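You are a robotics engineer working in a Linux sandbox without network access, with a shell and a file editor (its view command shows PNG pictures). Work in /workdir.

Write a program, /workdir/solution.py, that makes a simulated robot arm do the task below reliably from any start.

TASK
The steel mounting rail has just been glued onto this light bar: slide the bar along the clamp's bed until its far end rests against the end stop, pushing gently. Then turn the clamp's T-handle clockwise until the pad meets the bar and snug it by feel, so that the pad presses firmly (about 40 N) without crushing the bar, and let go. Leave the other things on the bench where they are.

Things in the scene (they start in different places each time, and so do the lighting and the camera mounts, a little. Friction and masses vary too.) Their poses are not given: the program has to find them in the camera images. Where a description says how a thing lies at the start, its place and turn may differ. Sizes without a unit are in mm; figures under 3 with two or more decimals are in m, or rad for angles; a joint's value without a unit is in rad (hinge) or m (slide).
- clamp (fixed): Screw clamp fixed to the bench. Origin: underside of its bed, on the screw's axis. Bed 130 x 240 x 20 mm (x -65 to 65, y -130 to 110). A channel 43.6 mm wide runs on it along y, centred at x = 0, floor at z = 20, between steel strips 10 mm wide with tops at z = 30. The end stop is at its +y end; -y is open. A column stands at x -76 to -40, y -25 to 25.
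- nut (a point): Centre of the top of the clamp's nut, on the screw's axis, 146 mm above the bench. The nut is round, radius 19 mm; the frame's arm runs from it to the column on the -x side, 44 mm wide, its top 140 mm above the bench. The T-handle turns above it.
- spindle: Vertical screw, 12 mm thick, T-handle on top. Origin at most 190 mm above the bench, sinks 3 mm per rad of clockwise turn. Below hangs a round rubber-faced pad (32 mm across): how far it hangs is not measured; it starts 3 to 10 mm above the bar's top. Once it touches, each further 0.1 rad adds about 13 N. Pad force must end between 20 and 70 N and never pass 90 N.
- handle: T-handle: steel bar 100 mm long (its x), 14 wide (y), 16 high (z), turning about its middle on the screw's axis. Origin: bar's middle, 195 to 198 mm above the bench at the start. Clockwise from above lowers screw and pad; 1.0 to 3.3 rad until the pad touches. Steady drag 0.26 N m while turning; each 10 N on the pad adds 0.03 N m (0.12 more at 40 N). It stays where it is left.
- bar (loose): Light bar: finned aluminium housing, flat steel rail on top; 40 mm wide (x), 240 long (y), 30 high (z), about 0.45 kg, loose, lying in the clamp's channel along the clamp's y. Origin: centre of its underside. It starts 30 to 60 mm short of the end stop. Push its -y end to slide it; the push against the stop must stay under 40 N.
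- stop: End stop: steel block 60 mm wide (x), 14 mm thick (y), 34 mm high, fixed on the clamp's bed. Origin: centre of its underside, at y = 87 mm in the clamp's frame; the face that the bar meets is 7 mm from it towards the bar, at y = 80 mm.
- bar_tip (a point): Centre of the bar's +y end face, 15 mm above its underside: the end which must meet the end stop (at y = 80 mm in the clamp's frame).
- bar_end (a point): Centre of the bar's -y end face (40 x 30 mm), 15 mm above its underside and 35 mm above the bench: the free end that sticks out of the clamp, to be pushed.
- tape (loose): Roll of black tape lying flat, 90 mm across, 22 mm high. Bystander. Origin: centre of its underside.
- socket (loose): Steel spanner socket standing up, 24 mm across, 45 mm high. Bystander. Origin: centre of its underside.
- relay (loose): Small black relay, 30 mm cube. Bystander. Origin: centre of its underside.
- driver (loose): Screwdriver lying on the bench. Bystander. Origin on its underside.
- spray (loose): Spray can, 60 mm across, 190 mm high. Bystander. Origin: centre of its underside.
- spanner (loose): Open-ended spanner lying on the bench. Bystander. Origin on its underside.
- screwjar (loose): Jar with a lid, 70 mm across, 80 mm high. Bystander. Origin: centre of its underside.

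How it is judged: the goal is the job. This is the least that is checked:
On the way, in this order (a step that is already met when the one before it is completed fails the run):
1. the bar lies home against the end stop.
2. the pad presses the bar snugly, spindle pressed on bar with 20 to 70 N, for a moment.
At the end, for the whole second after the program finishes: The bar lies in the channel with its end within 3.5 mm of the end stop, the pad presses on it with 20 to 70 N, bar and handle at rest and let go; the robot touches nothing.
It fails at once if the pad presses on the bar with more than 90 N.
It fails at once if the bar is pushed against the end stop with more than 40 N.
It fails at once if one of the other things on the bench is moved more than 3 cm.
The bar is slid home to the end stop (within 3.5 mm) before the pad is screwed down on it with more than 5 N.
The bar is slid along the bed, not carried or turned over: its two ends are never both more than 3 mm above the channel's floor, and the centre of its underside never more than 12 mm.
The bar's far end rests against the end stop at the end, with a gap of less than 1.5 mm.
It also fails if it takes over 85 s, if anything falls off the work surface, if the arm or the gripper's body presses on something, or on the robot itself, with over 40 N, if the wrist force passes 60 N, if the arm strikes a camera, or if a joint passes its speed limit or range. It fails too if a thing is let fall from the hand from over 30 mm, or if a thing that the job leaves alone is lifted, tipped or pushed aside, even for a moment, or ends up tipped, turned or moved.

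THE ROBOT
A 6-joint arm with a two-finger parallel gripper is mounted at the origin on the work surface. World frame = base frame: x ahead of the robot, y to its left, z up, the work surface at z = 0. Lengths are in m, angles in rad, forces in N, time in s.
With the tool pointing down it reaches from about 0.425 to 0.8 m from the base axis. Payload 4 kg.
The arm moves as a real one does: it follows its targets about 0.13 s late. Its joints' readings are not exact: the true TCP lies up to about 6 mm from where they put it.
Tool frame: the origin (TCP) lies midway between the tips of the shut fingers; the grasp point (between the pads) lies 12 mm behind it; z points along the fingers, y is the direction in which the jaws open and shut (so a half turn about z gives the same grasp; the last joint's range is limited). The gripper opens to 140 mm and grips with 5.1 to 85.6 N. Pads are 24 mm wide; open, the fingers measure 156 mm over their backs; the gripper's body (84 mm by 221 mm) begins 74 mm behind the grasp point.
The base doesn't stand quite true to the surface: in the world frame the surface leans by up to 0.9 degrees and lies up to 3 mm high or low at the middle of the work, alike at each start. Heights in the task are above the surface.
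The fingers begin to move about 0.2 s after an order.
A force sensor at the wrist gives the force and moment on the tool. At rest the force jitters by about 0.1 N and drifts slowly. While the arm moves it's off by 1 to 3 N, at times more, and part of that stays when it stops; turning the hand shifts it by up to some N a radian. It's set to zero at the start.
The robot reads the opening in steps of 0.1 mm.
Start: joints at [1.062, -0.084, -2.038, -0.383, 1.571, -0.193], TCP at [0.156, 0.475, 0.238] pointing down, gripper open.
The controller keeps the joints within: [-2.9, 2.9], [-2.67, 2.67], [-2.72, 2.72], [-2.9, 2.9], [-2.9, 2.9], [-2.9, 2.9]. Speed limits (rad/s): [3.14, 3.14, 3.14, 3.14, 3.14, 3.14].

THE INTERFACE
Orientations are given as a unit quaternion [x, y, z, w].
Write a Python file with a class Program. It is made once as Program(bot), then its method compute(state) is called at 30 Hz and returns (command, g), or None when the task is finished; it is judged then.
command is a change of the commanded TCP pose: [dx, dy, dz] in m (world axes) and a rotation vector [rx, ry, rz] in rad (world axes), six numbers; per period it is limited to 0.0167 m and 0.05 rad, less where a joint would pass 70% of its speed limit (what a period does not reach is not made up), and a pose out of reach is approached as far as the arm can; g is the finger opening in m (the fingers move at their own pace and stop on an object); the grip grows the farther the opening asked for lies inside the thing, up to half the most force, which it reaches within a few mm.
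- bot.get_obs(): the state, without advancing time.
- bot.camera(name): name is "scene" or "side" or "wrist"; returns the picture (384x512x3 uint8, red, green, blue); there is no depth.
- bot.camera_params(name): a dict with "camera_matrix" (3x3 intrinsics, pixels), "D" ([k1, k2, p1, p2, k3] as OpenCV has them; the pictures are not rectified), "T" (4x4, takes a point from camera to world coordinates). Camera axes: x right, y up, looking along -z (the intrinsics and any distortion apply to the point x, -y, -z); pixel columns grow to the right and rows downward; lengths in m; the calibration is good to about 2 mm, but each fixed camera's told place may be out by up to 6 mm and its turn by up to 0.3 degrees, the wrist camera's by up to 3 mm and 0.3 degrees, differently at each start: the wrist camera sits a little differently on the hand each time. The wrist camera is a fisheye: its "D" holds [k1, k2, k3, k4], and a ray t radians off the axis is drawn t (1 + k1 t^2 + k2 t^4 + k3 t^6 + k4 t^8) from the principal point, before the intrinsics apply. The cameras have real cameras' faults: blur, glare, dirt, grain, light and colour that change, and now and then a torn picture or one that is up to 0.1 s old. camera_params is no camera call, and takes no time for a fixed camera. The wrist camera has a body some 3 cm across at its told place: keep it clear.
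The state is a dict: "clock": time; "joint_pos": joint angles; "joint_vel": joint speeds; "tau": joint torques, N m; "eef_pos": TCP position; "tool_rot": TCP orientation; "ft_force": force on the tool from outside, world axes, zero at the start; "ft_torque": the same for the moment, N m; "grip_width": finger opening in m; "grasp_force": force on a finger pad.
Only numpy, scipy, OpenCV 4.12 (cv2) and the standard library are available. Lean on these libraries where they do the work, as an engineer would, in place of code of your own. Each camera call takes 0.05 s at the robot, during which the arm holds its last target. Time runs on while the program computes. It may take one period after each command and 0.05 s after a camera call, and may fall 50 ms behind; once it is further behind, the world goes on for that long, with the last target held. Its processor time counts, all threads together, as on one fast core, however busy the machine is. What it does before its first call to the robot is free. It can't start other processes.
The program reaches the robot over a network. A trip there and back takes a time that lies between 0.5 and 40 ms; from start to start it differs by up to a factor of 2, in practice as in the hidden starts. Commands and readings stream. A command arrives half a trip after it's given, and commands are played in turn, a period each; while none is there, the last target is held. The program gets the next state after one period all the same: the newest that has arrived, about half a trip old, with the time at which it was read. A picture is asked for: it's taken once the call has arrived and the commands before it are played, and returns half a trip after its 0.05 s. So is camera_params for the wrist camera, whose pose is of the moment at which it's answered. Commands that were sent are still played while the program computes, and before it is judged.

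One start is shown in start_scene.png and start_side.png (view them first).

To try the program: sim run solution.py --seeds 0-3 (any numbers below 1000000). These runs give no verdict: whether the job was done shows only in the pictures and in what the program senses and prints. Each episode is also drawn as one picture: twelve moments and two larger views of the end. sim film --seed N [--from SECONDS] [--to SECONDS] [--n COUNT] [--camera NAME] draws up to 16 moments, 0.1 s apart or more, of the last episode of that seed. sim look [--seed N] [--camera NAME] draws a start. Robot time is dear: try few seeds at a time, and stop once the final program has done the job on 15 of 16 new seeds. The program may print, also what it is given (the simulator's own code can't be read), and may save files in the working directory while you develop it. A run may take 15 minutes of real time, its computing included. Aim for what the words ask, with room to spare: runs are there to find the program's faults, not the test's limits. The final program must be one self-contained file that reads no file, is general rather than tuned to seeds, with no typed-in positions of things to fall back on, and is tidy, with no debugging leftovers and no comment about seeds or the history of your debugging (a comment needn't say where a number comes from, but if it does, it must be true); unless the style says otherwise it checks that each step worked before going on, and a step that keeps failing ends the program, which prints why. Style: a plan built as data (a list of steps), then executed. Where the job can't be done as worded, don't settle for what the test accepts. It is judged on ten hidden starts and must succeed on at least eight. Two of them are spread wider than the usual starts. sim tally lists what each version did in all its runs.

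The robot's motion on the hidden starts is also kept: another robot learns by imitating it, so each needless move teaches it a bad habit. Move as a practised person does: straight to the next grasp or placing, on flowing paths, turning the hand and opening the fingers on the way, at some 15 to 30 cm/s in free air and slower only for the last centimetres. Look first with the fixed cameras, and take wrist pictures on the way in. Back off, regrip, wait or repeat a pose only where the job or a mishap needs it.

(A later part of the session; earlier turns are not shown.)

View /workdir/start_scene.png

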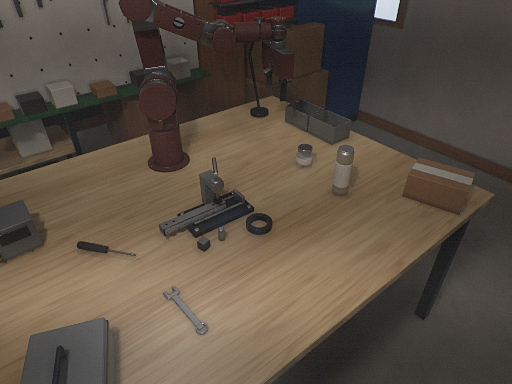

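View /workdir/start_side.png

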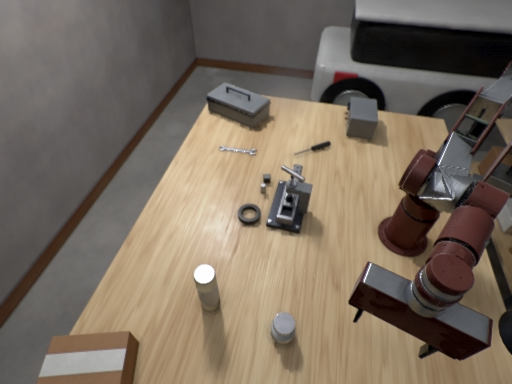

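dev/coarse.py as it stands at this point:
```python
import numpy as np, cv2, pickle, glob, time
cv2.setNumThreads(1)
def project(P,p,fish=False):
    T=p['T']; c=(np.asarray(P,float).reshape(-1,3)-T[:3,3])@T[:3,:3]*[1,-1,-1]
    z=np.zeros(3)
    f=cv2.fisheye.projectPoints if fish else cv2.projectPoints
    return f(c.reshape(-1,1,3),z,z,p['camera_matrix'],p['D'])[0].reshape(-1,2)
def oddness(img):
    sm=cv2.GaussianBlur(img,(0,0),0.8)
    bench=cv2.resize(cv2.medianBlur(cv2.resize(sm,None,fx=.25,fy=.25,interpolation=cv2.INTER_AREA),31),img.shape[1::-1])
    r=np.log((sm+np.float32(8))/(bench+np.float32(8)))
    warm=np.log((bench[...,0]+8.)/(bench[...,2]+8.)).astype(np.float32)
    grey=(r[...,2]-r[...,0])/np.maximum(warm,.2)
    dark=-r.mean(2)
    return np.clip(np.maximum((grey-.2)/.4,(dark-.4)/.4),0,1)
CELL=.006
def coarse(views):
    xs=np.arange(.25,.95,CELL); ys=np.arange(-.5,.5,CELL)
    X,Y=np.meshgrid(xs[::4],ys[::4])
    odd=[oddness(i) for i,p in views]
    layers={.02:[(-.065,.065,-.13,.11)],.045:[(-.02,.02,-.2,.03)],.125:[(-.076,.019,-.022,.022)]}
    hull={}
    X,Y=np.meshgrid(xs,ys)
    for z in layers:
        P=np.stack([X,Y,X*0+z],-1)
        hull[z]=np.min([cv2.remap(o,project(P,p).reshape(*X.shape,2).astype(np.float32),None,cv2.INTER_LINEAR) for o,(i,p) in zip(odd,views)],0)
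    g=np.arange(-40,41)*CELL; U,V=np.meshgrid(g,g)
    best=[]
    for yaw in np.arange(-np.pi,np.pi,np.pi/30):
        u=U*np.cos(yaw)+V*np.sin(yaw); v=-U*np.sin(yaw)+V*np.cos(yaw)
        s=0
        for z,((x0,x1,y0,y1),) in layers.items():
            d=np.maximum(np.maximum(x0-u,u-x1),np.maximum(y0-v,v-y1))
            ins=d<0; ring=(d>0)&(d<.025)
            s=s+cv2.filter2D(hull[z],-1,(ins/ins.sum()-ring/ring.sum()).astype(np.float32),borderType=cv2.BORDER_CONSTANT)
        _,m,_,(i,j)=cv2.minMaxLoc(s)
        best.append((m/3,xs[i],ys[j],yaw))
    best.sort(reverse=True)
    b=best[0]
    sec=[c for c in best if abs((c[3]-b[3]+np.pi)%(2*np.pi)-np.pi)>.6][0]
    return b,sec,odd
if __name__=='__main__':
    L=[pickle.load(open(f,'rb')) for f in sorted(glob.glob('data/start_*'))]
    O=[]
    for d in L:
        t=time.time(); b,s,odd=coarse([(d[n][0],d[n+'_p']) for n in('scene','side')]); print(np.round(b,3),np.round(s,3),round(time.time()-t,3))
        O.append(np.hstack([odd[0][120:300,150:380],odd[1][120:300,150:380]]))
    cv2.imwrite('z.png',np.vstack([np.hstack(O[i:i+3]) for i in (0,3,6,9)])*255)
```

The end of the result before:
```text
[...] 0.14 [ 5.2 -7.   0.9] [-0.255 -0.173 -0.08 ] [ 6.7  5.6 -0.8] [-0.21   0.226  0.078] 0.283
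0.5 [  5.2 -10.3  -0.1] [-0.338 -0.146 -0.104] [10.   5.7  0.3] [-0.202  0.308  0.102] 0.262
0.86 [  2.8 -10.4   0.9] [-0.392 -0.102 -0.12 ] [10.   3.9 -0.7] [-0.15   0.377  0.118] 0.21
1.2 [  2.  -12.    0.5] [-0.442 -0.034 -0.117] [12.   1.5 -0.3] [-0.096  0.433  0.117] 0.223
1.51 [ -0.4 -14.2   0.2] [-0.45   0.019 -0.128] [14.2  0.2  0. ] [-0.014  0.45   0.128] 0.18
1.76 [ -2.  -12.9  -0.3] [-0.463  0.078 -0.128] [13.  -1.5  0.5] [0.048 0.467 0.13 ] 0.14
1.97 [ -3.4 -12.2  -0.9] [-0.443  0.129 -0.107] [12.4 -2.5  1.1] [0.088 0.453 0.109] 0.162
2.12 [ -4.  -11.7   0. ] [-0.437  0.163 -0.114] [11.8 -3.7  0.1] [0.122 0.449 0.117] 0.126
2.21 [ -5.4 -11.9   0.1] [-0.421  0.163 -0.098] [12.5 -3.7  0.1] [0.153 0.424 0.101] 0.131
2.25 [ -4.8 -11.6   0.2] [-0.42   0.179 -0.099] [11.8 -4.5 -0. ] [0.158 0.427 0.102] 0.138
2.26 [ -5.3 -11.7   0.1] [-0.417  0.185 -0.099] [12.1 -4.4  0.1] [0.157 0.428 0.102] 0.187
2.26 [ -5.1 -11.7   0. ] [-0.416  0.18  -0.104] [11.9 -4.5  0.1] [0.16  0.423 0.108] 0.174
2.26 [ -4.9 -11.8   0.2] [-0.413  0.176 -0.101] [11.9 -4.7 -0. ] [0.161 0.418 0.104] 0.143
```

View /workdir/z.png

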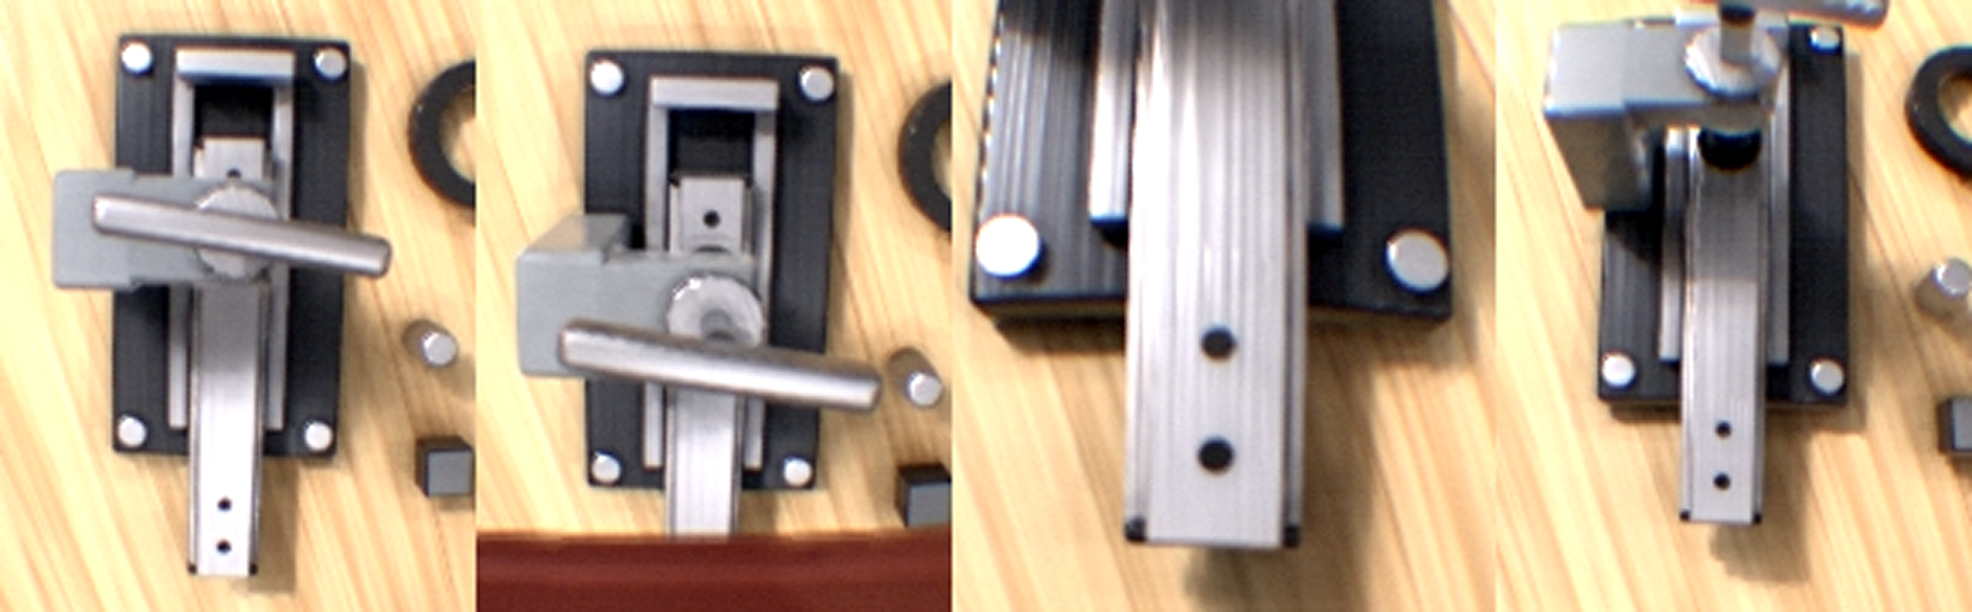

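```bash
cd /workdir; cat > dev/kin.py <<'E'
import numpy as np,pickle,glob
from scipy.optimize import least_squares
log=pickle.load(open(sorted(glob.glob('data/fly_*'))[0],'rb'))[0]
L=[l[1] for l in log if l[0]!='turn']
q=np.array([s['joint_pos'] for s in L]);P=np.array([s['eef_pos'] for s in L])
c,s=np.cos(q[:,0]),np.sin(q[:,0]); r=P[:,0]*c+P[:,1]*s; lat=-P[:,0]*s+P[:,1]*c; z=P[:,2]
print('lat',lat.min(),lat.max())
def fk(q,p):
    a=q[:,1];b=a-q[:,2];d=b+q[:,3]
    f=lambda t,u,v:(u*np.sin(t)+v*np.cos(t),u*np.cos(t)-v*np.sin(t))
    A,B,C=f(a,p[0],0),f(b,p[1],0),f(d,p[2],p[3])
    return A[0]+B[0]+C[0],A[1]+B[1]+C[1]+p[4]
o=least_squares(lambda p:np.r_[fk(q,p)[0]-r,fk(q,p)[1]-z],[.4,.4,.1,.3,.2]);print(o.x,np.abs(o.fun).max())
for zz in(.03,.18,.25):
  for rr in(.3,.35,.38,.425,.7,.8):
    g=lambda x:np.array([[0,x[0],x[1],np.pi/2-x[0]+x[1]]])
    e=least_squares(lambda x:np.ravel(fk(g(x),o.x))-[np.sqrt(rr**2-lat.mean()**2),zz],[0,-2]);print(zz,rr,g(e.x).round(2),e.cost.round(6))
E
python3 dev/kin.py
cat > dev/vision.py <<'E'
import cv2
import numpy as np
from scipy.ndimage import gaussian_filter1d
from scipy.spatial.transform import Rotation

cv2.setNumThreads(1)

# ---------------------------------------------------------------- the clamp's shape
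# Boxes are (low corner, high corner) in the clamp's frame, in metres.
BED = (-0.065, -0.130, 0.0), (0.065, 0.110, 0.020)
STRIPS = [((x, -0.110, 0.020), (x + 0.010, 0.080, 0.030)) for x in (-0.0318, 0.0218)]
STOP = (-0.030, 0.080, 0.020), (0.030, 0.094, 0.054)
COLUMN = (-0.076, -0.025, 0.020), (-0.040, 0.025, 0.140)
ARM = (-0.040, -0.022, 0.112), (0.012, 0.022, 0.140)
BAR_AT_HOME = (-0.020, -0.160, 0.020), (0.020, 0.080, 0.050)
BOLTS = [(x, y, 0.024) for x in (-0.052, 0.052) for y in (-0.117, 0.097)]
BOLT_RADIUS = 0.008
NUT, NUT_RADIUS = (0.0, 0.0, 0.146), 0.019
HANDLE_HEIGHT, HANDLE_LENGTH, HANDLE_RADIUS = 0.1965, 0.100, 0.0075

# What the cameras estimate: the clamp's place, lean and turn, the bar's gap to the stop,
# the handle's angle in the clamp's frame, and how far the two fixed cameras disagree.
X, Y, Z, LEAN_X, LEAN_Y, YAW, GAP, ANGLE, SPLIT_X, SPLIT_Y = range(10)
CLAMP, BAR, HANDLE = range(3)


def turn_z(angle):
    return Rotation.from_rotvec([0, 0, angle])


def to_world(estimate, points):
    """Takes points from the clamp's frame to the world."""
    return clamp_rotation(estimate).apply(points) + estimate[:3]


def to_clamp(estimate, points):
    return clamp_rotation(estimate).apply(points - estimate[:3], inverse=True)


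def clamp_rotation(estimate):
    return Rotation.from_euler("zyx", estimate[[YAW, LEAN_Y, LEAN_X]])


def split_line(a, b, piece=0.022):
    points = np.linspace(a, b, max(1, round(np.linalg.norm(b - a) / piece)) + 1)
    return np.stack([points[:-1], points[1:]], 1)


def box_edges(box):
    corners = np.array(np.meshgrid(*np.transpose(box))).reshape(3, -1).T
    return np.concatenate([split_line(a, b) for i, a in enumerate(corners)
                           for b in corners[:i] if np.sum(a != b) == 1])


def circle_edges(centre, radius):
    angles = np.linspace(0, 2 * np.pi, 9)
    points = centre + 1.04 * radius * np.c_[np.cos(angles), np.sin(angles), 0 * angles]
    return np.stack([points[:-1], points[1:]], 1)


def handle_outline(eye):
    """The rounded handle's outline from an eye that is given in the handle's frame."""
    centre, along = np.array([0, 0, HANDLE_HEIGHT]), np.array([HANDLE_LENGTH / 2, 0, 0])
    across = np.cross(along, eye - centre)
    across *= HANDLE_RADIUS / np.linalg.norm(across)
    lines = [split_line(centre - along + s * across, centre + along + s * across) for s in (-1, 1)]
    ends = [[(centre + s * along - 0.7 * across, centre + s * along + 0.7 * across)] for s in (-1, 1)]
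    return np.concatenate(lines + ends)


def hidden(eye, points, boxes):
    """Tells which points have one of the boxes between them and the eye."""
    boxes = np.asarray(boxes) + np.array([[0.0005], [-0.0005]])
    cuts = (boxes - eye) / ((points - eye)[:, None, None] + 1e-12)
    enter, leave = cuts.min(2).max(2), cuts.max(2).min(2)
    return ((enter < leave) & (enter < 1) & (leave > 0)).any(1)


CLAMP_BOXES = [BED, *STRIPS, STOP, COLUMN, ARM]
CLAMP_EDGES = np.concatenate([box_edges(box) for box in CLAMP_BOXES]
                             + [circle_edges(bolt, BOLT_RADIUS) for bolt in BOLTS]
                             + [circle_edges(NUT, NUT_RADIUS)])
BAR_EDGES = box_edges(BAR_AT_HOME)
HAND_BODY = (-0.046, -0.115, -0.150), (0.046, 0.115, -0.080)


class View:
    """A picture with its calibration. A wrist view also knows the hand's pose."""

    def __init__(self, image, params, side=0, hand=None):
        self.image, self.params, self.side, self.hand = image, params, side, hand
        self.eye = params["T"][:3, 3]
        level = np.log(image + np.float32(0.25 * image[::8, ::8].mean()))
        self.level = cv2.GaussianBlur(level, (0, 0), 0.6)

    def project(self, points):
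        rays = (points.reshape(-1, 1, 3) - self.eye) @ self.params["T"][:3, :3] * [1, -1, -1]
        lens = cv2 if self.hand is None else cv2.fisheye
        pixels, _ = lens.projectPoints(rays, np.zeros(3), np.zeros(3),
                                       self.params["camera_matrix"], self.params["D"])
        return pixels.reshape(*points.shape[:-1], 2)

    def draw(self, estimate, edges, parts):
        """The pixels of the edges' ends."""
        points = edges.copy()
        points[parts == BAR, :, 1] -= estimate[GAP]
        points[parts == HANDLE] = points[parts == HANDLE] @ turn_z(-estimate[ANGLE]).as_matrix()
        points = to_world(estimate, points.reshape(-1, 3))
        points[:, :2] += self.side * estimate[[SPLIT_X, SPLIT_Y]]
        return self.project(points.reshape(-1, 2, 3))

    def visible_edges(self, estimate):
        eye, shift = to_clamp(estimate, self.eye), np.array([0, estimate[GAP], 0])
        handle_eye = turn_z(-estimate[ANGLE]).apply(eye)
        half = np.array([HANDLE_LENGTH / 2, HANDLE_RADIUS, HANDLE_RADIUS])
        middles = np.concatenate([CLAMP_EDGES, BAR_EDGES - shift]).mean(1)
        covered = hidden(eye, middles, CLAMP_BOXES + [BAR_AT_HOME - shift])
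        covered |= hidden(handle_eye, turn_z(-estimate[ANGLE]).apply(middles),
                          [np.array([-half, half]) + [0, 0, HANDLE_HEIGHT]])
        if self.hand is not None:
            position, rotation = self.hand
            in_hand = rotation.apply(np.vstack([self.eye, to_world(estimate, middles)]) - position, inverse=True)
            covered |= hidden(in_hand[0], in_hand[1:], [HAND_BODY])
        outline = handle_outline(handle_eye)
        edges = np.concatenate([CLAMP_EDGES, BAR_EDGES, outline])
        parts = np.repeat([CLAMP, BAR, HANDLE], [len(CLAMP_EDGES), len(BAR_EDGES), len(outline)])
        pixels = self.draw(estimate, edges, parts)
        keep = ((pixels > 2) & (pixels < np.array(self.image.shape[1::-1]) - 3)).all((1, 2))
        keep &= np.linalg.norm(pixels[:, 1] - pixels[:, 0], axis=1) > 2
        keep[:len(covered)] &= ~covered
        return edges[keep], parts[keep]

    def contrast(self, pixels, reach):
        """For each edge, its normal and the contrast (0 to 1) at half-pixel steps along it."""
        along = pixels[:, 1] - pixels[:, 0]
        normals = along[:, ::-1] * [1, -1] / np.linalg.norm(along, axis=1, keepdims=True)
        steps = np.arange(-2 * reach - 1, 2 * reach + 2) / 2
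        spots = pixels[:, :1] + np.linspace(0.1, 0.9, 5)[:, None] * along[:, None]
        grid = spots[:, :, None] + steps[:, None] * normals[:, None, None]
        levels = cv2.remap(self.level, grid.reshape(-1, len(steps), 2).astype(np.float32), None,
                           cv2.INTER_LINEAR, borderMode=cv2.BORDER_REPLICATE)
        levels = levels.reshape(len(pixels), 5, -1, 3).mean(1)
        change = levels[:, 2:] - levels[:, :-2]
        grey = change.mean(2, keepdims=True)
        strength = np.linalg.norm(grey + 2 * (change - grey), axis=2)
        return normals, strength / (strength + 0.25)


def fit(views, start, spread, reach, rounds=8, crowd=400):
    """Moves the model onto the pictures' edges by a cross-entropy search about `start`.

    Returns the estimate, and how far the edges' contrast there stands above that beside them.
    """
    free = np.flatnonzero(spread)
    tables, slopes = [], []
    for view in views:
        edges, parts = view.visible_edges(start)
        pixels = view.draw(start, edges, parts)
        normals, table = view.contrast(pixels, reach)
        nudged = [view.draw(start + 0.01 * step, edges, parts) for step in np.diag(spread)[free]]
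        slopes.append(np.einsum("kiej,ij->ki", nudged - pixels, normals) / 0.01)
        tables.append(table)
    table, slope = np.concatenate(tables), np.concatenate(slopes, 1).astype(np.float32)
    table -= table.mean(1, keepdims=True)
    rows = np.arange(len(table)) * table.shape[1]
    random = np.random.default_rng(0)
    mean, cover = np.zeros(len(free)), np.eye(len(free))
    for blur in np.geomspace(reach / 4, 0.5, rounds):
        trials = random.multivariate_normal(mean, cover, crowd, method="cholesky").astype(np.float32)
        columns = np.clip(trials @ slope + (2 * reach + 0.5), 0, 4 * reach).astype(int)
        scores = gaussian_filter1d(table, blur).take(rows + columns).sum(1)
        best = np.argsort(0.25 * (trials ** 2).sum(1) - scores)[:crowd // 10]
        mean, cover = trials[best].mean(0), 0.15 * cover + np.cov(trials[best].T)
    estimate = start.copy()
    estimate[free] += mean * spread[free]
    return estimate, scores[best[0]] / len(table)


def scan_handle(views, estimate):
    """The handle's angle (it looks the same after a half turn) whose outline shows best."""
    angles, scores = np.arange(-np.pi / 2, np.pi / 2, np.pi / 48), 0
    turns = Rotation.from_euler("z", angles).as_matrix()
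    for view in views:
        eye = to_clamp(estimate, view.eye)
        edges = np.concatenate([handle_outline(eye @ turn) @ turn.T for turn in turns])
        _, table = view.contrast(view.draw(estimate, edges, np.full(len(edges), CLAMP)), 1)
        scores = scores + table.max(1).reshape(len(angles), -1).mean(1)
    return angles[np.argmax(scores)]


def unlike_bench(image):
    """Per pixel, 0 to 1: how much greyer or darker it is than the wood around it."""
    smooth = cv2.GaussianBlur(image, (0, 0), 0.8)
    small = cv2.resize(smooth, None, fx=0.25, fy=0.25, interpolation=cv2.INTER_AREA)
    bench = np.log(cv2.resize(cv2.medianBlur(small, 31), image.shape[1::-1]) + np.float32(8))
    red, green, blue = cv2.split(np.log(smooth + np.float32(8)) - bench)
    greyer = (blue - red) / np.maximum(bench[..., 0] - bench[..., 2], 0.2)
    darker = -(red + green + blue) / 3
    return np.clip(np.maximum(greyer - 0.2, darker - 0.4) / 0.4, 0, 1)


def search_bench(views):
    """Finds the clamp roughly: its bed, bar and arm must each stand out in both pictures."""
    cell = 0.008
    xs, ys = np.arange(0.20, 0.95, cell), np.arange(-0.55, 0.55, cell)
    slices = {0.020: (-0.065, 0.065, -0.130, 0.110),
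              0.045: (-0.020, 0.020, -0.205, 0.035),
              0.125: (-0.076, 0.019, -0.022, 0.022)}
    masks, solid = [unlike_bench(view.image) for view in views], {}
    for z in slices:
        grid = np.stack(np.meshgrid(xs, ys, z), -1)[:, :, 0]
        solid[z] = np.min([cv2.remap(mask, view.project(grid).astype(np.float32), None, cv2.INTER_LINEAR)
                           for mask, view in zip(masks, views)], 0)
    east, north = np.meshgrid(*[np.arange(-29, 30) * cell] * 2)
    found = []
    for yaw in np.arange(-np.pi / 2, np.pi / 2, 0.08):
        u, v = east * np.cos(yaw) + north * np.sin(yaw), north * np.cos(yaw) - east * np.sin(yaw)
        match = 0
        for z, (left, right, near, far) in slices.items():
            outside = np.max([left - u, u - right, near - v, v - far], 0)
            inner = np.clip(0.5 - outside / cell, 0, 1)
            rim = (1 - inner) * (outside < 0.025)
            match = match + cv2.filter2D(solid[z], -1, inner / inner.sum() - rim / rim.sum())
        _, score, _, (column, row) = cv2.minMaxLoc(match / len(slices))
        found.append((score, xs[column], ys[row], yaw))
    score, *place = max(found)
    estimate = np.zeros(10)
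    estimate[[X, Y, YAW, GAP]] = *place, 0.045
    return estimate, score
E
cat > dev/tv.py <<'E'
import sys;sys.path.insert(0,'dev')
from vision import *
import pickle,glob,time
np.set_printoptions(precision=4,suppress=True,linewidth=170)
def overlay(v,e,size=130,k=3):
    E,p=v.visible_edges(e); px=v.draw(e,E,p); c=(px.reshape(-1,2).min(0)+px.reshape(-1,2).max(0))/2
    o=np.clip(c-size/2,0,[512-size,384-size]).astype(int)
    im=cv2.resize(np.ascontiguousarray(v.image[o[1]:o[1]+size,o[0]:o[0]+size,::-1]),None,fx=k,fy=k,interpolation=cv2.INTER_CUBIC)
    im=np.clip(im*min(2,170/np.percentile(im,70)),0,255).astype(np.uint8)
    for s,q in zip(px,p):
        a,b=np.int32(((s-o+.5)*k-.5)*16); cv2.line(im,tuple(a+(b-a)//5),tuple(b-(b-a)//5),[(0,255,0),(255,255,0),(0,0,255)][q],1,cv2.LINE_AA,4)
    return im
def survey(views):
    e,s=search_bench(views); e0=e.copy()
    e,q=fit(views,e,np.array([.006,.006,0,0,0,.04,.01,0,.003,.003]),8)
    e[ANGLE]=scan_handle(views,e)
    e,q=fit(views,e,np.array([.002,.002,0,.004,.004,.01,.005,.05,.002,.002]),4)
    return e0,e,s,q
if __name__=='__main__':
    O=[]
    for f in sorted(glob.glob('data/start_*')):
        d=pickle.load(open(f,'rb'))
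        for k in(0,1):
            t=time.time(); views=[View(d[n][k],d[n+'_p'],s) for n,s in(('scene',1),('side',-1))]
            e0,e,s,q=survey(views); print(e,(e-e0)[[0,1,5]],round(s,2),round(q,3),round(time.time()-t,2))
        O+=[overlay(v,e,110,3) for v in views]
    cv2.imwrite('z.png',np.vstack([np.hstack(O[i:i+6]) for i in range(0,24,6)]))
E
python3 dev/tv.py
```

View /workdir/z.png

```text
lat 0.09558399468536671 0.10016472495291
[0.31550706 0.31281355 0.22706525 0.26048619 0.30158751] 2.0918896354943373e-05
0.03 0.3 [[ 0.    0.33 -2.96 -1.72]] 0.0
0.03 0.35 [[ 0.    0.3  -2.79 -1.52]] 0.0
0.03 0.38 [[ 0.    0.32 -2.69 -1.44]] 0.0
0.03 0.425 [[ 0.    0.37 -2.54 -1.34]] 0.0
0.03 0.7 [[ 0.    0.86 -1.47 -0.76]] 0.0
0.03 0.8 [[ 0.    1.15 -0.89 -0.47]] 0.0
0.18 0.3 [[ 0.   -0.93 -2.66 -0.16]] 0.0
0.18 0.35 [[ 0.   -0.61 -2.57 -0.39]] 0.0
0.18 0.38 [[ 0.   -0.45 -2.5  -0.48]] 0.0
0.18 0.425 [[ 0.   -0.25 -2.38 -0.56]] 0.0
0.18 0.7 [[ 0.    0.6  -1.37 -0.4 ]] 0.0
0.18 0.8 [[ 0.    0.95 -0.76 -0.14]] 0.0
0.25 0.3 [[ 0.   -0.94 -2.44  0.08]] 0.0
0.25 0.35 [[ 0.   -0.7  -2.37 -0.11]] 0.0
0.25 0.38 [[ 0.   -0.56 -2.32 -0.19]] 0.0
0.25 0.425 [[ 0.   -0.37 -2.22 -0.28]] 0.0
0.25 0.7 [[ 0.    0.53 -1.24 -0.2 ]] 0.0
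0.25 0.8 [[ 0.    0.94 -0.56  0.07]] 0.0
[ 0.5261  0.044   0.     -0.0006  0.0003 -0.335   0.0333 -0.2863 -0.0035  0.0007] [ 0.0061 -0.006  -0.0442] 0.56 0.134 0.25
[ 0.5262  0.0444  0.     -0.0001 -0.0002 -0.3327  0.0332 -0.2891 -0.0035  0.0008] [ 0.0062 -0.0056 -0.042 ] 0.57 0.135 0.26
[ 0.6212  0.0162  0.     -0.0003 -0.0027 -0.2898  0.0388 -0.6703 -0.0044 -0.0002] [-0.0028  0.0062  0.001 ] 0.47 0.14 0.21
[ 0.6213  0.016   0.     -0.0005 -0.0026 -0.2897  0.0388 -0.6669 -0.0046 -0.    ] [-0.0027  0.006   0.0011] 0.48 0.141 0.21
[ 0.6404  0.1434  0.      0.0002  0.0001  0.3212  0.0462 -0.6692  0.0014 -0.0016] [ 0.0004  0.0054 -0.028 ] 0.51 0.137 0.23
[ 0.6404  0.1432  0.     -0.001  -0.0006  0.322   0.046  -0.6651  0.0013 -0.0017] [ 0.0004  0.0052 -0.0272] 0.51 0.139 0.21
[ 0.4525  0.0932  0.     -0.0014  0.0008  0.0578  0.0447 -0.6859  0.0017 -0.0019] [ 0.0045 -0.0048  0.0286] 0.6 0.135 0.21
[ 0.4526  0.0934  0.     -0.0014 -0.0004  0.0583  0.0449 -0.6881  0.0015 -0.0018] [ 0.0046 -0.0046  0.0291] 0.59 0.134 0.2
[ 0.519   0.1058  0.     -0.0035  0.0005 -0.296   0.0493 -0.9244 -0.0043  0.0008] [-0.001  -0.0002 -0.0052] 0.47 0.124 0.2
[ 0.5185  0.1059  0.     -0.0026  0.0013 -0.302   0.0494 -0.8885 -0.0046  0.0012] [-0.0015 -0.0001 -0.0112] 0.47 0.126 0.2
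[ 0.4971  0.1481  0.     -0.002  -0.0009 -0.1526  0.0469 -0.4924 -0.0001 -0.0045] [ 0.0011 -0.0059 -0.0218] 0.55 0.132 0.2
[ 0.4969  0.1482  0.     -0.0016 -0.0011 -0.1515  0.0465 -0.492  -0.0001 -0.0046] [ 0.0009 -0.0058 -0.0207] 0.56 0.136 0.21
[ 0.4366  0.2287  0.     -0.003  -0.0015  0.1919  0.0443 -0.0849  0.008  -0.003 ] [ 0.0046 -0.0053  0.0027] 0.58 0.115 0.21
[ 0.4368  0.2285  0.     -0.0022 -0.0027  0.1916  0.0448 -0.0821  0.008  -0.0028] [ 0.0048 -0.0055  0.0024] 0.58 0.115 0.21
[ 0.5243 -0.0103  0.     -0.0017 -0.0023 -0.0927  0.0413 -0.3731 -0.001  -0.0006] [-0.0037  0.0037  0.0381] 0.57 0.131 0.2
[ 0.5244 -0.0102  0.     -0.0017 -0.0019 -0.0934  0.0411 -0.3848 -0.0011 -0.0006] [-0.0036  0.0038  0.0374] 0.58 0.13 0.21
[ 0.4806  0.0655  0.     -0.0009 -0.0006 -0.1881  0.0335 -0.0469 -0.003   0.0016] [ 0.0006 -0.0005 -0.0573] 0.6 0.117 0.21
[ 0.4811  0.0647  0.     -0.0006  0.     -0.1934  0.0323 -0.1798 -0.0025  0.0013] [ 0.0011 -0.0013 -0.0626] 0.6 0.115 0.2
[ 0.521   0.0039  0.     -0.0003 -0.0002  0.2002  0.0325 -0.514  -0.0028 -0.004 ] [0.001  0.0019 0.011 ] 0.51 0.145 0.2
[ 0.5209  0.0038  0.     -0.0002 -0.0002  0.1996  0.0321 -0.5157 -0.0029 -0.0041] [0.0009 0.0018 0.0104] 0.5 0.144 0.21
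[ 0.5138  0.1494  0.     -0.0022  0.0008 -0.3333  0.0317 -0.0643 -0.0041 -0.0022] [ 0.0018  0.0034 -0.0425] 0.56 0.126 0.2
[ 0.5136  0.1496  0.     -0.0023  0.0013 -0.3344  0.0317 -0.0609 -0.0041 -0.0024] [ 0.0016  0.0036 -0.0436] 0.56 0.122 0.2
[ 0.6316  0.1034  0.      0.0004 -0.0004 -0.2424  0.0562 -0.8014  0.0031 -0.0004] [ 0.0076 -0.0026 -0.0316] 0.61 0.144 0.2
[ 0.6318  0.1033  0.      0.0001 -0.0015 -0.2412  0.0558 -0.8044  0.0032 -0.0004] [ 0.0078 -0.0027 -0.0304] 0.6 0.143 0.21
```

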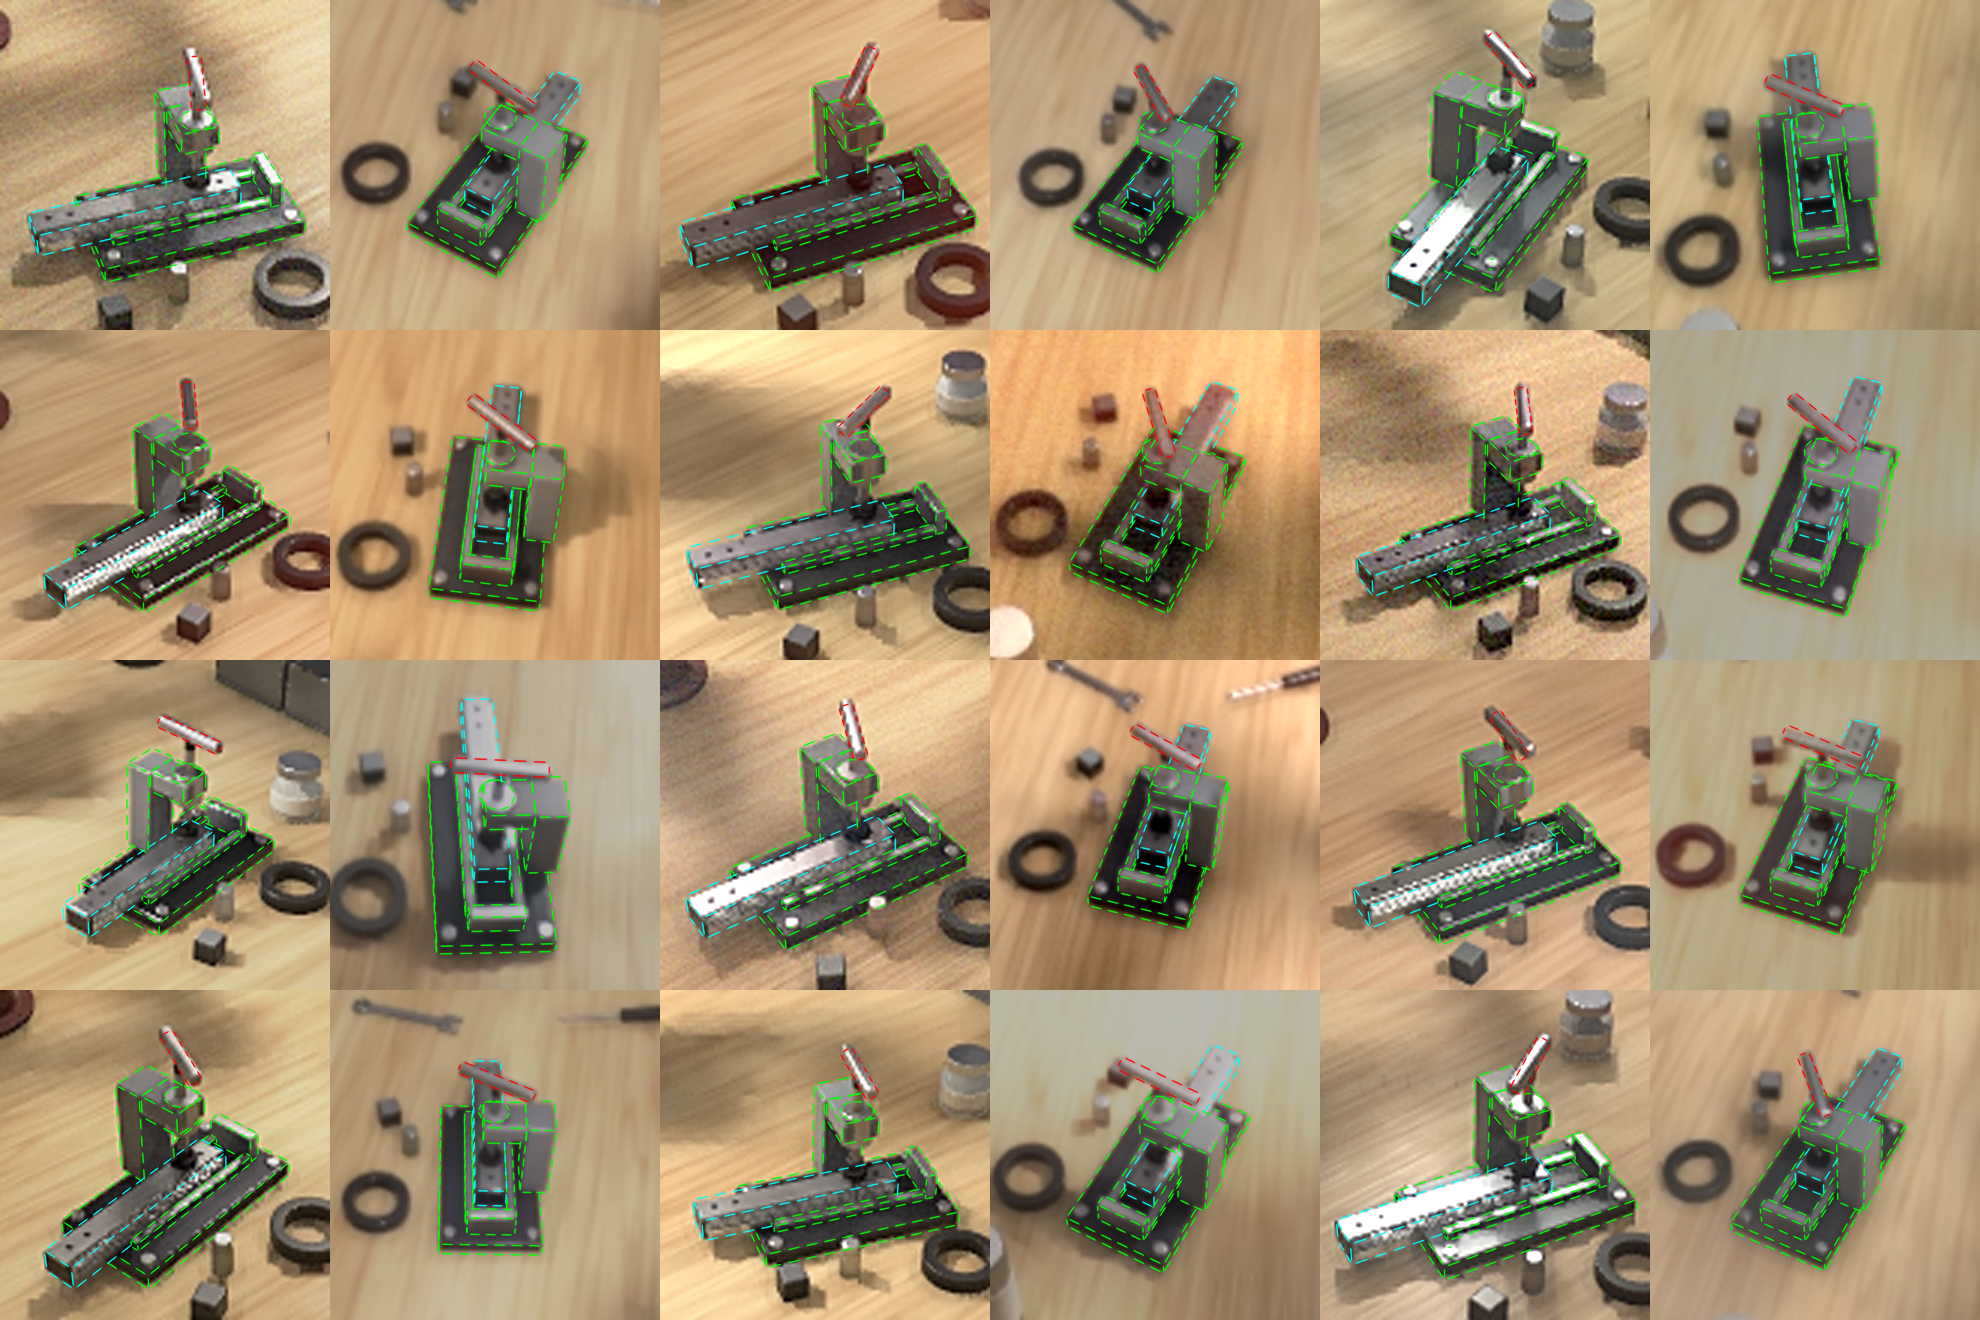

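```bash
cd /workdir; cat > dev/tw.py <<'E'
import sys;sys.path.insert(0,'dev')
from tv import *
from scipy.spatial.transform import Rotation as R
log,pics,fx,b=pickle.load(open(sorted(glob.glob('data/fly_*'))[0],'rb'))
e=survey([View(*fx[0],1),View(*fx[1],-1)])[1]; print(e)
def pose(s):
    T=np.eye(4);T[:3,:3]=R.from_quat(s['tool_rot']).as_matrix();T[:3,3]=s['eef_pos'];return T
mount=np.linalg.inv(pose(pics[0][5]))@pics[0][4]['T']
S=sorted([l[1] for l in log]+[p[3] for p in pics],key=lambda s:s['clock']); ts=np.array([s['clock'] for s in S]); P=np.array([s['eef_pos'] for s in S])
O=[]
for tag,im,t0,st,par,_ in pics[1:]:
    T=pose(st); t=time.time()
    v=View(im,dict(pics[0][4],T=T@mount),0,(T[:3,3],R.from_matrix(T[:3,:3])))
    f,q=fit([v],e,np.array([.006,.006,.006,0,0,.015,.004,.08,0,0]),14); t1=time.time()
    f,q=fit([v],f,np.array([.002,.002,.002,.006,.006,.005,.002,.03,0,0]),5)
    at=lambda t:np.array([np.interp(t,ts,P[:,k]) for k in range(3)])
    print(tag.ljust(6),f[:8],round(q,3),round(t1-t,3),round(time.time()-t1,3),'vel',((at(st['clock'])-at(st['clock']-.05))/.05).round(3),round(scan_handle([v],f),2))
    O.append(overlay(v,f,200,2.4))
cv2.imwrite('z.png',np.vstack([np.hstack(O[i:i+4]) for i in range(0,12,4)]))
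E
python3 dev/tw.py
```

View /workdir/z.png

```text
[ 0.5261  0.044   0.     -0.0005  0.0002 -0.3344  0.033  -0.2853 -0.0035  0.0008]
over   [ 0.5298  0.0371 -0.0029 -0.0061  0.004  -0.3292  0.0327 -0.2576] 0.183 0.009 0.006 vel [ 0.  0. -0.] -0.13
mov    [ 0.528   0.0322 -0.0047 -0.0042  0.0026 -0.3301  0.0327 -0.3002] 0.184 0.01 0.007 vel [-0.031 -0.094 -0.015] -0.13
mov    [ 0.5267  0.0279 -0.0068 -0.0036  0.0033 -0.3401  0.0338 -0.2321] 0.152 0.013 0.007 vel [-0.068 -0.213 -0.034] -0.13
mov    [ 0.5282  0.0282 -0.0055 -0.0029  0.0047 -0.3409  0.0332 -0.2207] 0.138 0.011 0.008 vel [-0.058 -0.189 -0.024] -0.07
back   [ 0.5315  0.0407 -0.0034 -0.0018 -0.0022 -0.3404  0.0352 -0.2659] 0.173 0.013 0.007 vel [-0.    -0.001  0.   ] -1.57
mov    [ 0.5315  0.0406 -0.0133  0.0004  0.0007 -0.3391  0.0352 -0.2829] 0.183 0.01 0.006 vel [-0.002  0.001 -0.192] -1.57
mid    [ 0.5319  0.0403 -0.0015 -0.0005  0.0019 -0.341   0.0353 -0.2847] 0.223 0.009 0.005 vel [ 0. -0.  0.] 1.44
low    [ 0.5323  0.0396 -0.0005 -0.0011  0.0013 -0.3407  0.0344 -0.2908] 0.215 0.008 0.004 vel [-0.001  0.001 -0.001] 1.51
mov    [ 0.535   0.0547 -0.0036 -0.0033 -0.0015 -0.3402  0.0332 -0.3301] 0.125 0.011 0.008 vel [ 0.089  0.294 -0.014] -0.2
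mov    [ 0.5344  0.0539 -0.0041 -0.0032  0.0026 -0.3346  0.0329 -0.2601] 0.172 0.009 0.007 vel [ 0.089  0.285 -0.009] -0.13
mov    [ 0.5324  0.0447 -0.0047 -0.0032  0.0016 -0.3284  0.0321 -0.1851] 0.204 0.01 0.007 vel [ 0.045  0.15  -0.007] -0.2
hover  [ 0.5294  0.0365 -0.0036 -0.0036  0.0047 -0.334   0.0332 -0.1778] 0.232 0.011 0.007 vel [ 0.     0.001 -0.   ] -0.13
turned [ 0.5323  0.0421 -0.0008 -0.0035 -0.0018 -0.3348  0.033  -0.1746] 0.204 0.011 0.006 vel [-0. -0. -0.] -0.13
```

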